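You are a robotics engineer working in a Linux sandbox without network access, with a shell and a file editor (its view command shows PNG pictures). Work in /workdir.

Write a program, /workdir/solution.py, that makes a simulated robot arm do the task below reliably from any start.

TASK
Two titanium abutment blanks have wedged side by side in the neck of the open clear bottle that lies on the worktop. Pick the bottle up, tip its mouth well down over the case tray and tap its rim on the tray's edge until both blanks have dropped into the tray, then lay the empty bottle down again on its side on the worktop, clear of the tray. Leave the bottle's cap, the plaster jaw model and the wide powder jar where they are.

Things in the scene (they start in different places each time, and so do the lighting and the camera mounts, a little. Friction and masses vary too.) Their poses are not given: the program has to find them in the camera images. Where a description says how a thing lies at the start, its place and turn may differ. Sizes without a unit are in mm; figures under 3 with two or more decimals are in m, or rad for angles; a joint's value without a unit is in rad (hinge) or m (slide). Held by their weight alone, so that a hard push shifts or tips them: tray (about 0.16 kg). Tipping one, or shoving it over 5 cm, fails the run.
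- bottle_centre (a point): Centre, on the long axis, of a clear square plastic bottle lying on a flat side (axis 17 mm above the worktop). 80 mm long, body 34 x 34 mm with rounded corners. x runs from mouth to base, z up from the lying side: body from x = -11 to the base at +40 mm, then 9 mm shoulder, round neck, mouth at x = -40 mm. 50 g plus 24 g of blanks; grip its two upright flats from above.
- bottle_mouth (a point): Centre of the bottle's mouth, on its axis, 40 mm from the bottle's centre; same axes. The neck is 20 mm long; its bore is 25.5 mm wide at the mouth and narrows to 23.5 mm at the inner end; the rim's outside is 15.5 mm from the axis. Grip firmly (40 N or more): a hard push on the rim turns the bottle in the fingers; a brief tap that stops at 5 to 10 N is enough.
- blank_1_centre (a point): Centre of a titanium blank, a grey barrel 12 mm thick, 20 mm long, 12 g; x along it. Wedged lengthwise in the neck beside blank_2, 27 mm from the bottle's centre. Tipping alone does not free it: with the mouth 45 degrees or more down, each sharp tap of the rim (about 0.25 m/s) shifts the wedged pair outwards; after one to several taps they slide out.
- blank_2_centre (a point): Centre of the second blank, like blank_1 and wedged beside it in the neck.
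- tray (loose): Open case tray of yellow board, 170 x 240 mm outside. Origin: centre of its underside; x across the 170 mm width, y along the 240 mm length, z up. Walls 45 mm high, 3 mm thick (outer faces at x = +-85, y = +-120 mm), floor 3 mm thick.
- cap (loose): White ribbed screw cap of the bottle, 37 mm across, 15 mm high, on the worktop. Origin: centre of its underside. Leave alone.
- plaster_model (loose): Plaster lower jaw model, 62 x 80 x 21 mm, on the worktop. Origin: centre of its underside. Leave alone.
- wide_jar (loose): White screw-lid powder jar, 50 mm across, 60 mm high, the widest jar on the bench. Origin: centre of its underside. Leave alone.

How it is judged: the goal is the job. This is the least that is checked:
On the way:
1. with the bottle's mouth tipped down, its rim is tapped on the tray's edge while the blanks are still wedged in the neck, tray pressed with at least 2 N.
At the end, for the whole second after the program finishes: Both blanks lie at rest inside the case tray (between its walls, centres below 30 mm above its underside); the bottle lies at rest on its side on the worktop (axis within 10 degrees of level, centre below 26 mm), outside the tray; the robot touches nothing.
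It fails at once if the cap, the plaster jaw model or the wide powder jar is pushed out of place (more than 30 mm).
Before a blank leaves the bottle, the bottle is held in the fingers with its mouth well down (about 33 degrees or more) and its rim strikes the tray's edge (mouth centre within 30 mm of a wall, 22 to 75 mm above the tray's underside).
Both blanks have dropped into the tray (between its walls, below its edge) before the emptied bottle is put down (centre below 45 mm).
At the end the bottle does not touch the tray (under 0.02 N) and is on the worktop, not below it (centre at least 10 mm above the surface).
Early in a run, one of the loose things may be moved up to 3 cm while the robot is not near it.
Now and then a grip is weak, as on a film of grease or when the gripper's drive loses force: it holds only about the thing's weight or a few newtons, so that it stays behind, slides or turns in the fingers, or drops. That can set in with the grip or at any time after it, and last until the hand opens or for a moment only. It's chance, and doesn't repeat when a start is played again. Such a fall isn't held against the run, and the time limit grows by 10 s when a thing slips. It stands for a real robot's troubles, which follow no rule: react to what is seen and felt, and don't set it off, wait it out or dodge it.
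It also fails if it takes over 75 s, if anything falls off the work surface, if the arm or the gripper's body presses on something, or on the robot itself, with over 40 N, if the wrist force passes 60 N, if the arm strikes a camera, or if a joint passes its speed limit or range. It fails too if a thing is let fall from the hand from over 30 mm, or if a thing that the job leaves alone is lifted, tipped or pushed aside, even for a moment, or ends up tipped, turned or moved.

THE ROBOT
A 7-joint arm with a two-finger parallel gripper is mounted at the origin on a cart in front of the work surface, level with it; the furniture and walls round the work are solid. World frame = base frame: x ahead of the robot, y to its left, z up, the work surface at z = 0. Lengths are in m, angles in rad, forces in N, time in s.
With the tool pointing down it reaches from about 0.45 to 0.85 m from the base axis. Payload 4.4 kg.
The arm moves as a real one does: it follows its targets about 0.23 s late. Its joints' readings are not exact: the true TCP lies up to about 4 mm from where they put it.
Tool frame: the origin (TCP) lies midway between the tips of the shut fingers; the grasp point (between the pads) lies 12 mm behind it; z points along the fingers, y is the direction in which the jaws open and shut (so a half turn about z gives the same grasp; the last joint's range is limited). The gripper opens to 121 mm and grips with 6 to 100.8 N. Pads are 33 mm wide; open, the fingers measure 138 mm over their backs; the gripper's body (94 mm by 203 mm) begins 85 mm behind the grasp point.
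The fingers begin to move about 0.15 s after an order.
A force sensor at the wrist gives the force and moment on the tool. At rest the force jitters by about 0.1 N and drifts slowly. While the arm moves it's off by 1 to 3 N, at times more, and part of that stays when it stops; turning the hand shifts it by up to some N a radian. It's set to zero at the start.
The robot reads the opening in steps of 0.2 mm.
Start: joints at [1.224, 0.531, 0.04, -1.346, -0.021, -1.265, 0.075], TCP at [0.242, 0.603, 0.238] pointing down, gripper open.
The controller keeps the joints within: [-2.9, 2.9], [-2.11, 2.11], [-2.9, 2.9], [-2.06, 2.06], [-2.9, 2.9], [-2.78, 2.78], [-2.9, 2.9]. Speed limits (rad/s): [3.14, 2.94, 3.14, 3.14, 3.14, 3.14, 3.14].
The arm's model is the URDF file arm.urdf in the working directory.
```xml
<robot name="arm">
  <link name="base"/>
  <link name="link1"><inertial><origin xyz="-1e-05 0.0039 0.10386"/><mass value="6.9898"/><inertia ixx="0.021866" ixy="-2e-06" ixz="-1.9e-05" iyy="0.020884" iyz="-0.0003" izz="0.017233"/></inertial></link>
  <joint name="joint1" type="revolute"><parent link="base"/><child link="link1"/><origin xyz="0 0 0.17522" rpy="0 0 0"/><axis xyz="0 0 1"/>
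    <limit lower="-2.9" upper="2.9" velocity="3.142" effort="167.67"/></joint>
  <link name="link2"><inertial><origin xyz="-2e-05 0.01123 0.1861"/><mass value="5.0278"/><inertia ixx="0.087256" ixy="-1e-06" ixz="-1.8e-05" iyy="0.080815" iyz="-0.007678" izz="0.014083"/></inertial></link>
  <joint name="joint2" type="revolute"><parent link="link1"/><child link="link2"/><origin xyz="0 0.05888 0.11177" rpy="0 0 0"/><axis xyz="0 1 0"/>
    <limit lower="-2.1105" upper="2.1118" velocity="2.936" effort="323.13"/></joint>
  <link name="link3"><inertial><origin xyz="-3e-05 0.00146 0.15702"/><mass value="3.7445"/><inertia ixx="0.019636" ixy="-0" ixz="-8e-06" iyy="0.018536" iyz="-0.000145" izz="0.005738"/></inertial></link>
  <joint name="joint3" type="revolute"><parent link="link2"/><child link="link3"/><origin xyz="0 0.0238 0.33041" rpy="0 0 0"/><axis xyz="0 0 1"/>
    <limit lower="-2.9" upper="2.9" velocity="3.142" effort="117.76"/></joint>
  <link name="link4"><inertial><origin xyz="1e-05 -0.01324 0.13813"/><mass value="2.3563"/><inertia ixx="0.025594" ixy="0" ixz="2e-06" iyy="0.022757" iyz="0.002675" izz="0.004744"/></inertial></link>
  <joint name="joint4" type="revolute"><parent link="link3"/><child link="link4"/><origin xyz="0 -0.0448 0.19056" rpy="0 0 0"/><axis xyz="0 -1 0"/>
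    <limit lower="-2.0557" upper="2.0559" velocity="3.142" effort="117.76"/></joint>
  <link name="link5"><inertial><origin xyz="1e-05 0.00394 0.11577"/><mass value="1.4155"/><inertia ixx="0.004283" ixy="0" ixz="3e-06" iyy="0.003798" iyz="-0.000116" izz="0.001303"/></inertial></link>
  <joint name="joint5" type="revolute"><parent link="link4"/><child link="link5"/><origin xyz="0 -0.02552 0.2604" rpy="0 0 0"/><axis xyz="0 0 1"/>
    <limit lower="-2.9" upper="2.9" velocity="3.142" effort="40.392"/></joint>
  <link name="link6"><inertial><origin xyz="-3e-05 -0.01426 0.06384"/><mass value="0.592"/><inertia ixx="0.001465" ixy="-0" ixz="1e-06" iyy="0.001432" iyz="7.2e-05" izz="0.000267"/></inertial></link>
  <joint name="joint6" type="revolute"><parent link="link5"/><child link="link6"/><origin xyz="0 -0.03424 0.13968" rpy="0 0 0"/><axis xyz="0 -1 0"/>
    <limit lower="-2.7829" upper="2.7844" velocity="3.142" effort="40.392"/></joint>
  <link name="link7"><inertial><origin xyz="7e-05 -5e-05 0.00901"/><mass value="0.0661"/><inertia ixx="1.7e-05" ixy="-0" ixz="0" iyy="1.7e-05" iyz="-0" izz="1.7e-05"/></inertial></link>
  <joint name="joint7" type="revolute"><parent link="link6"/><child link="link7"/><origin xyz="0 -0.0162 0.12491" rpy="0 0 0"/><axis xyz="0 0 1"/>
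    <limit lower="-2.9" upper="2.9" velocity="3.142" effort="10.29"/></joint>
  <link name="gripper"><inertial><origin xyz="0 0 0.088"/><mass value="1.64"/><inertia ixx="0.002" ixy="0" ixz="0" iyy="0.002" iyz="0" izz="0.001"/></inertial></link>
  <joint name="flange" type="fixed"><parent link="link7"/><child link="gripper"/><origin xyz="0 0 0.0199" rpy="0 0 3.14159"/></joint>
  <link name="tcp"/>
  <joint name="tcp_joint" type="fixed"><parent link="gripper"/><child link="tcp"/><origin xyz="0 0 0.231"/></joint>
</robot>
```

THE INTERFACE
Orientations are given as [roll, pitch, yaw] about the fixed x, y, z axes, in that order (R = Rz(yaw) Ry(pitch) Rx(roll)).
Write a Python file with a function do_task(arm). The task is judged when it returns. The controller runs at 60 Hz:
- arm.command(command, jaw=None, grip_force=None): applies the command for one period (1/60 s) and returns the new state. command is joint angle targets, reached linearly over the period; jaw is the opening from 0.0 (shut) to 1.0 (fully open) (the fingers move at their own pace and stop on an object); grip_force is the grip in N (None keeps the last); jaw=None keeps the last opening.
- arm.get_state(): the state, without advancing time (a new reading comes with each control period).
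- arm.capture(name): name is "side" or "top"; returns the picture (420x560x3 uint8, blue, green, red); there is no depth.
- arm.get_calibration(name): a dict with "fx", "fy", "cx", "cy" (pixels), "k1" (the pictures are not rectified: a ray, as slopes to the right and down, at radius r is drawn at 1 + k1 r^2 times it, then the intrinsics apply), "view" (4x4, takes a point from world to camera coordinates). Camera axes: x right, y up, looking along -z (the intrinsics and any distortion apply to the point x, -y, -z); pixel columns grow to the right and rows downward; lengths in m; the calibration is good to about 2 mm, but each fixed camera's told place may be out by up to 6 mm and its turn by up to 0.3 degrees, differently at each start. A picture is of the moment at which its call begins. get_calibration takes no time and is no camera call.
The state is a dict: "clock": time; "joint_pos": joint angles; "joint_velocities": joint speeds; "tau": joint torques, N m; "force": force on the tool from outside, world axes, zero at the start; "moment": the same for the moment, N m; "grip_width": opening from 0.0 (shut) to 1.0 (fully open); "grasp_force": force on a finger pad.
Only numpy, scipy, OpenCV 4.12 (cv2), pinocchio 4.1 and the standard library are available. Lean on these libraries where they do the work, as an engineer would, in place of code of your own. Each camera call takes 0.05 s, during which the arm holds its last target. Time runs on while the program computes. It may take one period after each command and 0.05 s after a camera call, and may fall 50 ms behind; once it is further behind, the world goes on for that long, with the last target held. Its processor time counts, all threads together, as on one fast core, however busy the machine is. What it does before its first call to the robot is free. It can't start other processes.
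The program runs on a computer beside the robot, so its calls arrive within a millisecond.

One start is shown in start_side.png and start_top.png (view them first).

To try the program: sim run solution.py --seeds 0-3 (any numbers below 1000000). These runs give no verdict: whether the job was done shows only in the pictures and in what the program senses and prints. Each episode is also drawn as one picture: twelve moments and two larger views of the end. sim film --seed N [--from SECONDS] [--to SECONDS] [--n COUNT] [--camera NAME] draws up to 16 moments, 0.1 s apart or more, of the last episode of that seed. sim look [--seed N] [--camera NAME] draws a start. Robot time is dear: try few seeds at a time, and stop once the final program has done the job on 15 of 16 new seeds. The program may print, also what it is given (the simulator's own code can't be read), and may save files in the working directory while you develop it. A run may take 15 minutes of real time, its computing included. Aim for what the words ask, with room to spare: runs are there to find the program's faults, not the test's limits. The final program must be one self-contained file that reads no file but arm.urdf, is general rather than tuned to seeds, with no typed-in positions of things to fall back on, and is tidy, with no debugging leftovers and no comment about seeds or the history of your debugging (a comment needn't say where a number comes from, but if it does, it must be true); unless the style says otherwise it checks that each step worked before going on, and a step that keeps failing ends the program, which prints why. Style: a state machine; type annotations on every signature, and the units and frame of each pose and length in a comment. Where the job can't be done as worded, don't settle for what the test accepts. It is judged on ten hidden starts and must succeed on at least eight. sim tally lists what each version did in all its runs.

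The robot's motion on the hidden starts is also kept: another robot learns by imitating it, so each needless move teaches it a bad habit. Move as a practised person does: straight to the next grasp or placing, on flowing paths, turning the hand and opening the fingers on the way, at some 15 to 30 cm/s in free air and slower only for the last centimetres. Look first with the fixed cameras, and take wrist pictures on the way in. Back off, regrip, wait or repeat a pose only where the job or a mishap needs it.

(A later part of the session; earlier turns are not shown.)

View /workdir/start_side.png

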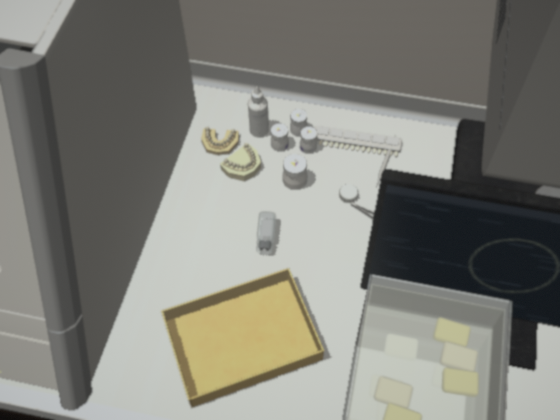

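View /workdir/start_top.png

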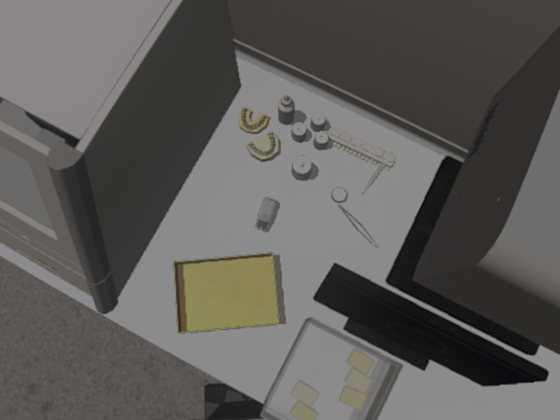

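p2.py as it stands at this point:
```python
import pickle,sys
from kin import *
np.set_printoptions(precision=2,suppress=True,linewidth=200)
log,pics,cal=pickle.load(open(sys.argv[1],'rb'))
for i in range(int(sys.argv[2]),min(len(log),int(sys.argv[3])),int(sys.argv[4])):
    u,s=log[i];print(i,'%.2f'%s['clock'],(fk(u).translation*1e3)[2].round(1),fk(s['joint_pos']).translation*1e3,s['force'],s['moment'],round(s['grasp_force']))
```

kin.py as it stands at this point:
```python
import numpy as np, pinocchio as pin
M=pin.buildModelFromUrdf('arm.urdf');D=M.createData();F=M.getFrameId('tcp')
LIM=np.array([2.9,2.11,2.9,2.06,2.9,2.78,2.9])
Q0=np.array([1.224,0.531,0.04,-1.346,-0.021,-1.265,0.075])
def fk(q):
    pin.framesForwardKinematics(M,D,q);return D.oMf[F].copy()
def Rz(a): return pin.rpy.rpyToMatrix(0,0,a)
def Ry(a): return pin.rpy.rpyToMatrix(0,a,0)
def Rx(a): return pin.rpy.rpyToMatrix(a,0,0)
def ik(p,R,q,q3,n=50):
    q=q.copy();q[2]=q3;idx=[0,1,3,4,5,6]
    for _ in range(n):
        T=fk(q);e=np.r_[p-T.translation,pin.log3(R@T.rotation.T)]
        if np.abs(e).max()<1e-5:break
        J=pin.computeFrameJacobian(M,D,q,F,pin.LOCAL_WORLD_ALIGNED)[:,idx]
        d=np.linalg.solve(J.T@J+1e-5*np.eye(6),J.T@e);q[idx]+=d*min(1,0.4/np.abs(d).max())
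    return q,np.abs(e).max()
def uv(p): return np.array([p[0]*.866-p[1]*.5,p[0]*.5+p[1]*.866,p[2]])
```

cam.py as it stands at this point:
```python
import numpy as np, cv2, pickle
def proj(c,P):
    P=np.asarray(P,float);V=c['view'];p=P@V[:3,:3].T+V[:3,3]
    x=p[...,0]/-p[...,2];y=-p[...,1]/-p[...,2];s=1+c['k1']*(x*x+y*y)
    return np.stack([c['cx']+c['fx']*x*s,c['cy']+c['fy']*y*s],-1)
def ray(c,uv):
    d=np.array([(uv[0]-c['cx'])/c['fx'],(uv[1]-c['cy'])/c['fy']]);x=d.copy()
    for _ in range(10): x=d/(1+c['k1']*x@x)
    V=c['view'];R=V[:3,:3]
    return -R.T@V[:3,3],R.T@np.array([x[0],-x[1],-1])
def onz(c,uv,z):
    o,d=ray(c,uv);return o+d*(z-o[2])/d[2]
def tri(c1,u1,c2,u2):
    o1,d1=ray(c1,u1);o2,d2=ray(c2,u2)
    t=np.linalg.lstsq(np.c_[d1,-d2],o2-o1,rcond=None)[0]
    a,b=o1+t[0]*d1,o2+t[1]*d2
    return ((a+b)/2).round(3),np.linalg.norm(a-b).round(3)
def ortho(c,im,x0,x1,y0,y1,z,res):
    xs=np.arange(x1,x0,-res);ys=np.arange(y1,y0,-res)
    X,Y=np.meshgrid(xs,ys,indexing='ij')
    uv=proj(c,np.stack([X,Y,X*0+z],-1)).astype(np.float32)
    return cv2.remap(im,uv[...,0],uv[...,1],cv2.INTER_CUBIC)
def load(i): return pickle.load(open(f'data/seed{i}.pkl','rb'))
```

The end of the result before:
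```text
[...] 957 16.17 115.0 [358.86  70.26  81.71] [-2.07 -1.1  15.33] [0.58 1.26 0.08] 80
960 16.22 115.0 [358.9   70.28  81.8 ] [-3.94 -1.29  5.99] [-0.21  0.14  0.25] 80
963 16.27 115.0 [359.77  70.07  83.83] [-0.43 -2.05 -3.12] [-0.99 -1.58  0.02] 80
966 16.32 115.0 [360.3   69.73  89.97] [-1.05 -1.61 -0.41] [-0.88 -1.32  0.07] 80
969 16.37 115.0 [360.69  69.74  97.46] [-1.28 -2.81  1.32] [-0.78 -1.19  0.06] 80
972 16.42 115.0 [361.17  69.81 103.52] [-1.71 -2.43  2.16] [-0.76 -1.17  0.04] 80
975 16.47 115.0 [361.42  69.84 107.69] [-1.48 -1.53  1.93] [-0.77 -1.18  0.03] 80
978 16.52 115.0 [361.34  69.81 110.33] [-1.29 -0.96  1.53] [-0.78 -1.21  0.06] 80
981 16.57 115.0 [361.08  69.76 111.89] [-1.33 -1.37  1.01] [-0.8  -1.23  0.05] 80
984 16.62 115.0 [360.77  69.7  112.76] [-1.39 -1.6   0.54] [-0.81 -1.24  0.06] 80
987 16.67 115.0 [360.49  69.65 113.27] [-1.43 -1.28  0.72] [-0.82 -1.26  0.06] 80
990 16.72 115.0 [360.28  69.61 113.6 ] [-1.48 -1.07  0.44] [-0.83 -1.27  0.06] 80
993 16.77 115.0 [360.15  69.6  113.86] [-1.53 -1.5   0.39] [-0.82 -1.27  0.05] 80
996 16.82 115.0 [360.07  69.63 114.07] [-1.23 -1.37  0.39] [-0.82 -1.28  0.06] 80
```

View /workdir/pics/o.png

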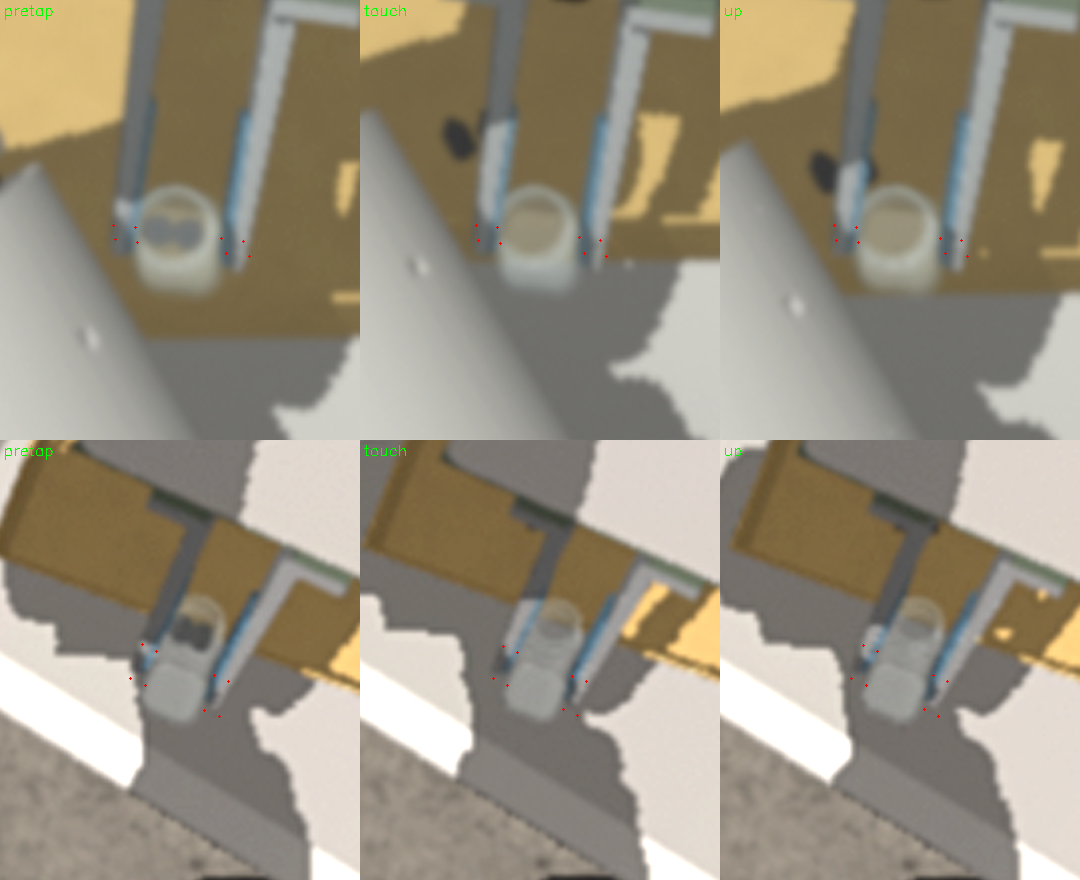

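```bash
cd /workdir; sim film --seed 0 --from 10.2 --to 16.2 --n 16 --camera side
```

```text
picture: /workdir/pics/part_0_0.png
```

View /workdir/pics/part_0_0.png

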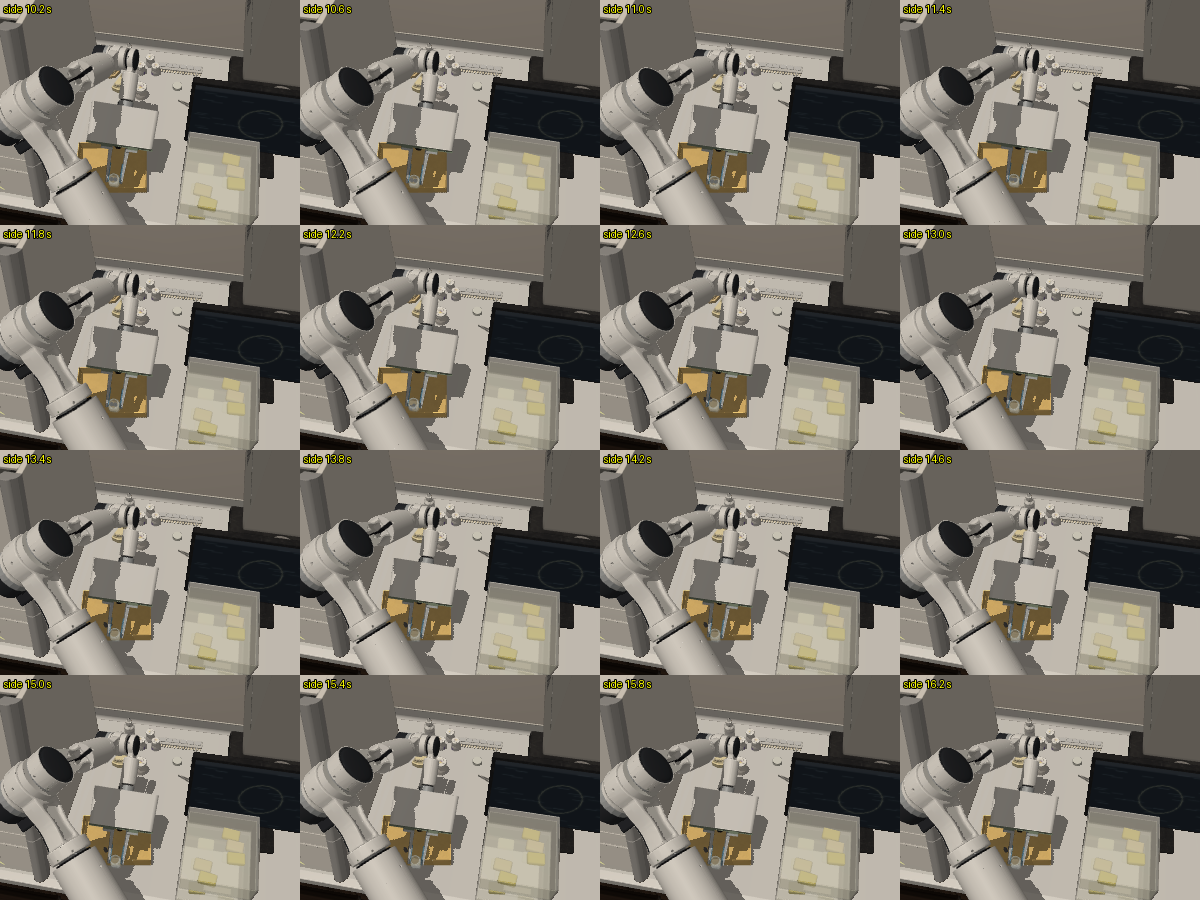

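```bash
cd /workdir; cat > crop.py <<'E'
import cv2,sys,numpy as np
im=cv2.imread(sys.argv[1]);x,y,w,h=map(int,sys.argv[2:6]);k=440//w
T=[cv2.resize(im[r*225+y:r*225+y+h,c*300+x:c*300+x+w],None,fx=k,fy=k,interpolation=cv2.INTER_CUBIC) for r in range(im.shape[0]//225) for c in range(4)]
cv2.imwrite('pics/o.png',np.vstack([np.hstack(T[i:i+4]) for i in range(0,len(T),4)]))
E
python crop.py pics/part_0_0.png 80 140 72 56
```

View /workdir/pics/o.png

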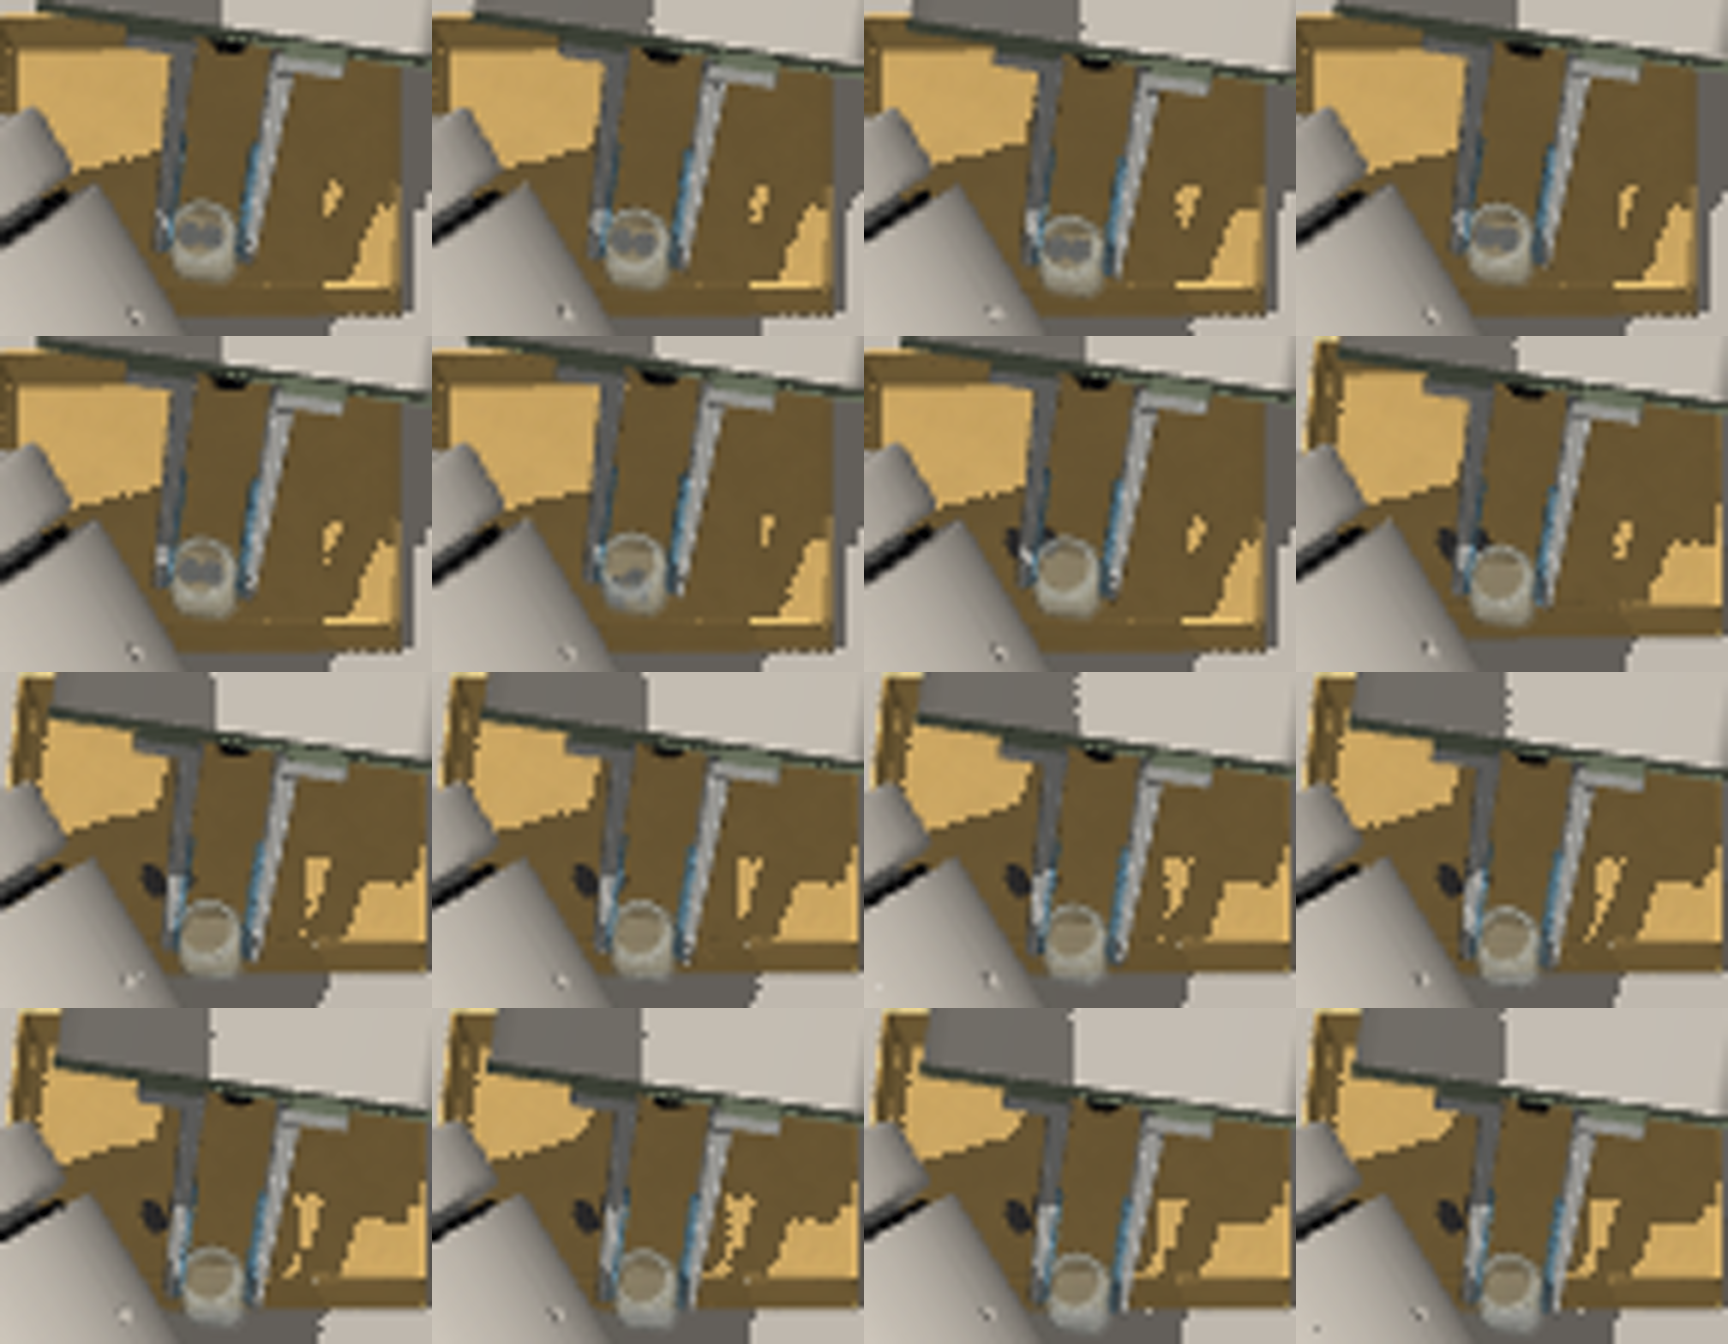

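```bash
cd /workdir; python p2.py data/e2.pkl 748 790 2; sim film --seed 0 --from 12.5 --to 13.2 --n 8 --camera top; python crop.py pics/part_0_0.png 70 115 100 80
cat > id2.py <<'E'
import pickle
from kin import *
from scipy.optimize import least_squares
from scipy.signal import lsim
log,pics,cal=pickle.load(open('data/e2.pkl','rb'))
L=log[617:900]
U=np.array([fk(u).translation[2] for u,s in L]);Y=np.array([fk(s['joint_pos']).translation[2] for u,s in L]);t=np.arange(len(L))/60
tt=np.arange(0,t[-1],1/600);u=np.interp(tt,t,U)-U[0]
for name,den,p0 in(('2nd',lambda p:[p[2],p[1],1],[.04,.19,.007]),('3rd',lambda p:[p[3],p[2],p[1],1],[.03,.19,.007,1e-4]),('4th',lambda p:[p[4],p[3],p[2],p[1],1],[.03,.19,.009,2e-4,1e-6])):
    f=lambda p:(np.interp(t-p[0],tt,lsim(([1],den(p)),u,tt)[1])+U[0]-Y)*1e3
    r=least_squares(f,p0,x_scale=p0);print(name,r.x,r.fun.std(),abs(r.fun).max(),np.roots(den(r.x)))
E
python id2.py
```

View /workdir/pics/o.png

```text
748 12.58 140.0 [360.09  70.13 140.13] [-1.18 -1.37  0.58] [-0.83 -1.27  0.05] 80
750 12.62 140.0 [360.07  70.12 140.1 ] [-1.17 -1.39  0.71] [-0.82 -1.26  0.05] 80
752 12.65 140.0 [360.06  70.12 140.08] [-1.18 -1.38  0.68] [-0.82 -1.26  0.05] 80
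754 12.68 138.7 [360.05  70.11 140.06] [-1.22 -1.42  0.57] [-0.82 -1.26  0.04] 80
756 12.72 136.1 [360.05  70.11 140.05] [-1.26 -1.36  0.55] [-0.82 -1.26  0.05] 80
758 12.75 133.4 [360.04  70.09 139.98] [-1.42 -1.45  1.12] [-0.81 -1.24  0.05] 80
760 12.78 130.8 [360.03  70.02 139.7 ] [-1.43 -1.22  1.26] [-0.8  -1.23  0.03] 80
762 12.82 128.2 [359.99  69.88 139.1 ] [-1.33 -1.47  1.07] [-0.79 -1.23  0.05] 80
764 12.85 125.6 [359.94  69.72 138.12] [-1.59 -1.66  1.47] [-0.8  -1.2   0.08] 80
766 12.88 123.0 [359.95  69.71 136.75] [-1.65 -1.43  1.43] [-0.81 -1.22  0.06] 80
768 12.92 120.3 [359.98  69.78 135.04] [-1.33 -1.84  0.89] [-0.81 -1.22  0.06] 80
770 12.95 117.7 [360.    69.86 133.08] [-1.31 -2.    1.46] [-0.81 -1.24  0.06] 80
772 12.98 115.1 [359.99  69.93 130.94] [-1.21 -2.04  1.28] [-0.81 -1.25  0.06] 80
774 13.02 112.5 [359.97  69.98 128.66] [-0.85 -2.32  0.64] [-0.81 -1.25  0.06] 80
776 13.05 109.9 [359.94  70.02 126.29] [-1.22 -1.89  1.01] [-0.81 -1.26  0.06] 80
778 13.08 107.2 [359.92  70.06 123.85] [-0.49 -1.39  1.15] [-0.8  -1.25  0.06] 80
780 13.12 104.6 [359.9   70.09 121.38] [-1.79 -1.05  1.06] [-0.81 -1.25  0.05] 80
782 13.15 102.0 [359.9   70.1  118.87] [-0.82 -1.83  0.65] [-0.83 -1.26  0.04] 80
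784 13.18 102.0 [359.9   70.1  116.35] [-1.37 -1.22  1.06] [-0.82 -1.25  0.05] 80
786 13.22 102.0 [359.9   70.1  113.83] [-1.45 -1.72  0.93] [-0.83 -1.29  0.05] 80
788 13.25 102.0 [359.89  70.08 111.45] [-1.27 -1.36  0.21] [-0.84 -1.3   0.05] 80
picture: /workdir/pics/part_1_0.png
2nd [0.05613591 0.16694698 0.0076979 ] 0.3536008339732564 1.144286033885236 [-10.84366866+3.51004107j -10.84366866-3.51004107j]
3rd [0.02623255 0.19810465 0.01206016 0.00032569] 0.28107964886523995 0.9986817869627185 [-14.36241374+12.78381517j -14.36241374-12.78381517j
  -8.30509557 +0.j        ]
4th [2.62303950e-02 1.98106941e-01 1.20604475e-02 3.25715941e-04
 2.14590606e-11] 0.28107990466671323 0.9986780311453669 [-1.51784438e+07 +0.j         -1.43613481e+01+12.78417355j
 -1.43613481e+01-12.78417355j -8.30485549e+00 +0.j        ]
scipy/signal/_ltisys.py:1970: RuntimeWarning: overflow encountered in matmul
  xout[i] = xout[i-1] @ Ad + U[i-1] @ Bd0 + U[i] @ Bd1
scipy/signal/_ltisys.py:1972: RuntimeWarning: invalid value encountered in matmul
  yout = squeeze(xout @ C.T) + squeeze(U @ D.T)
/workdir/id2.py:10: RuntimeWarning: overflow encountered in multiply
  f=lambda p:(np.interp(t-p[0],tt,lsim(([1],den(p)),u,tt)[1])+U[0]-Y)*1e3
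scipy/linalg/_matfuncs.py:389: RuntimeWarning: overflow encountered in matmul
  eAw = eAw @ eAw
scipy/signal/_ltisys.py:1968: RuntimeWarning: invalid value encountered in subtract
  Bd0 = expMT[n_states:n_states + n_inputs, :n_states] - Bd1
scipy/signal/_ltisys.py:1970: RuntimeWarning: invalid value encountered in matmul
  xout[i] = xout[i-1] @ Ad + U[i-1] @ Bd0 + U[i] @ Bd1
scipy/linalg/_matfuncs.py:389: RuntimeWarning: invalid value encountered in matmul
  eAw = eAw @ eAw
```

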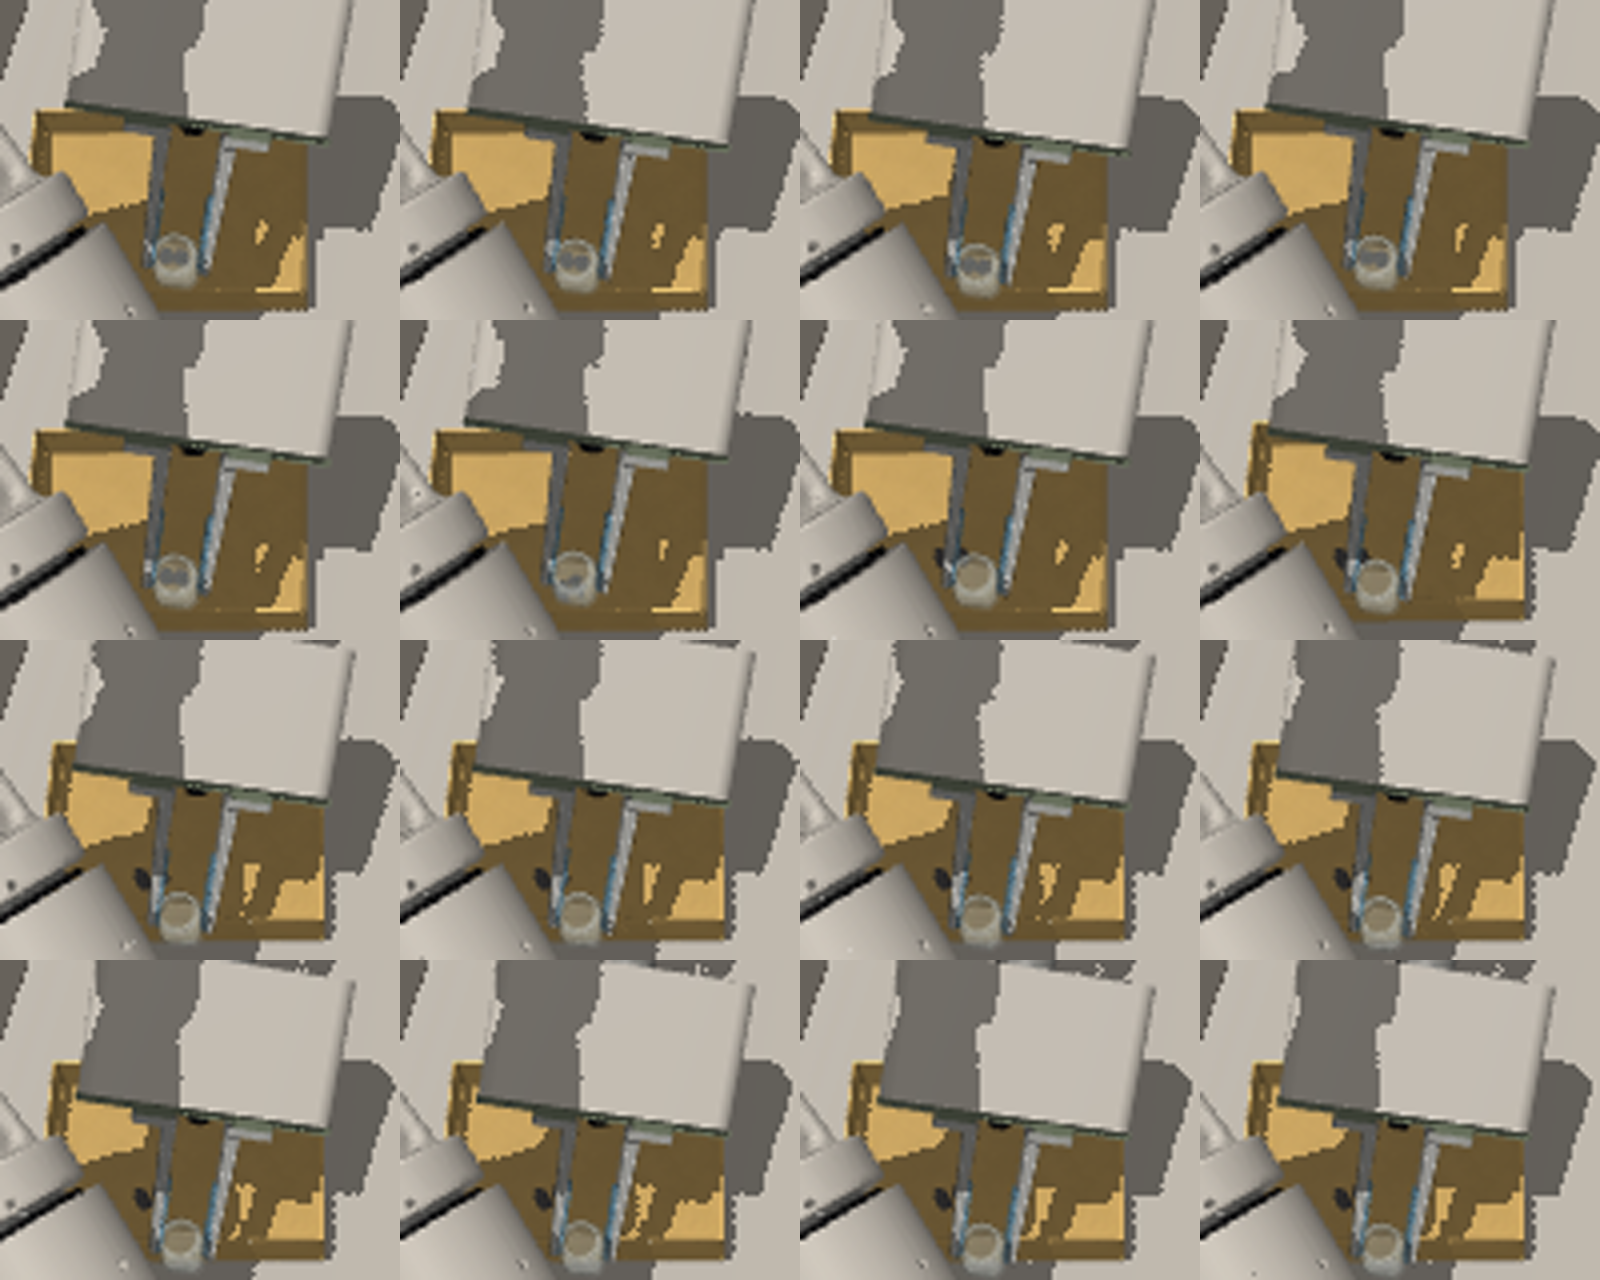

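View /workdir/pics/part_1_0.png

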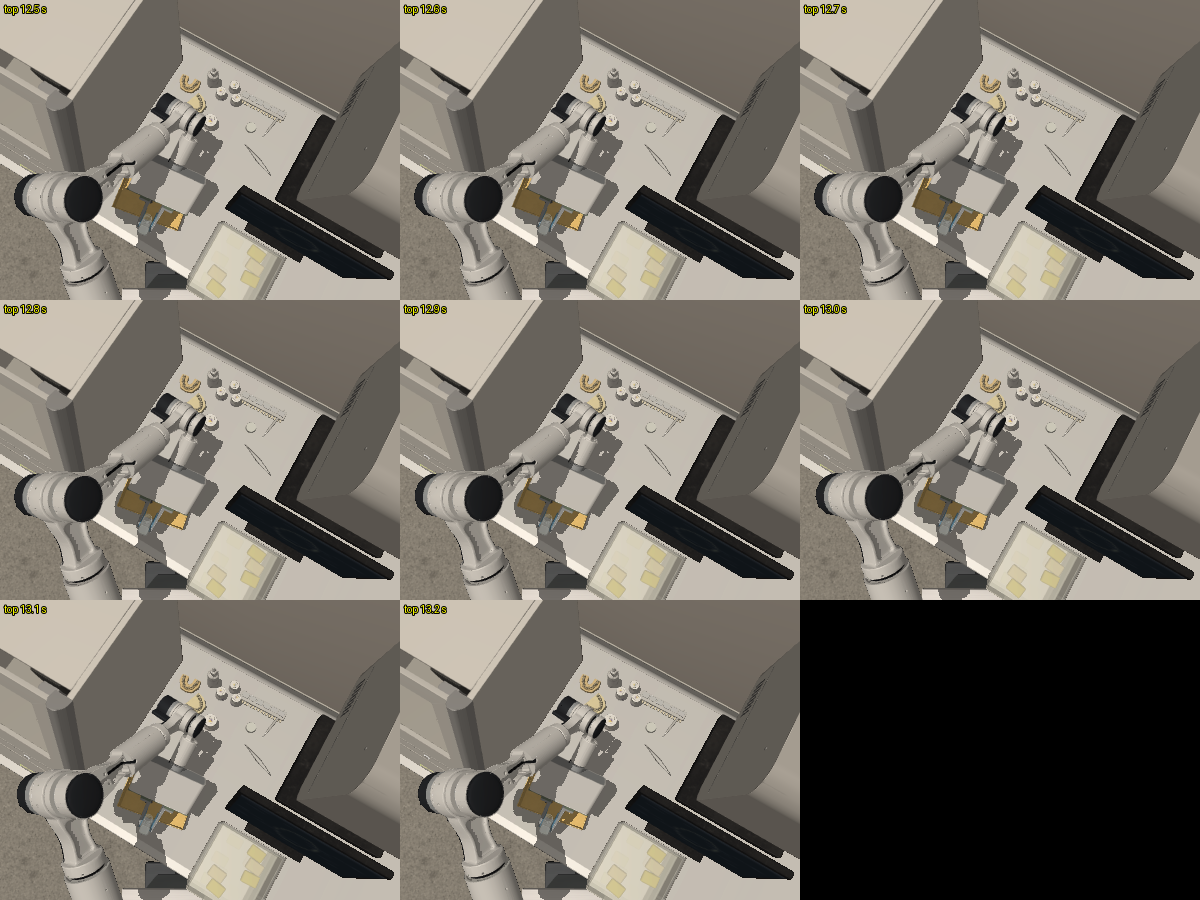

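```bash
cd /workdir; cat > g1.py <<'E'
import pickle,cv2
from cam import *
from kin import *
log,pics,cal=pickle.load(open('data/e1.pkl','rb'))
o=[]
for tag,n,s,im in pics[:2]+pics[-2:]:
    T=fk(s['joint_pos']);k=2.0
    im=cv2.convertScaleAbs(cv2.resize(im[:,:380],None,fx=k,fy=k,interpolation=cv2.INTER_CUBIC),alpha=1.3)
    P=lambda p:tuple(((proj(cal[n],p)+.5)*k-.5).round().astype(int))
    for j in(4,6):
        for y in np.arange(-.12,.161,.02):
            cv2.circle(im,P(D.oMi[j].act(np.array([0,y,0]))),2 if abs(y)>1e-6 else 5,(0,0,255) if y>0 else (255,0,0),-1)
    for z in(-.097,-.2):
        pts=[P(T.act(np.array([x,y,z]))) for x,y in((-.03,-.1015),(.03,-.1015),(.03,.1015),(-.03,.1015))]
        cv2.polylines(im,[np.array(pts)],True,(0,255,0))
    cv2.circle(im,P(T.act(np.array([-.064,0,-.097]))),3,(255,0,255),-1)
    w=lambda u,v,z:np.array([u*.866+v*.5,-u*.5+v*.866,z])
    cv2.polylines(im,[np.array([P(w(*a)) for a in((.2,.465,0),(.88,.465,0),(.88,.465,.59),(.45,.465,.59))])],True,(0,255,255))
    o.append(im)
cv2.imwrite('pics/o.png',np.vstack([np.hstack(o[:2]),np.hstack(o[2:])]))
E
python g1.py
```

View /workdir/pics/o.png

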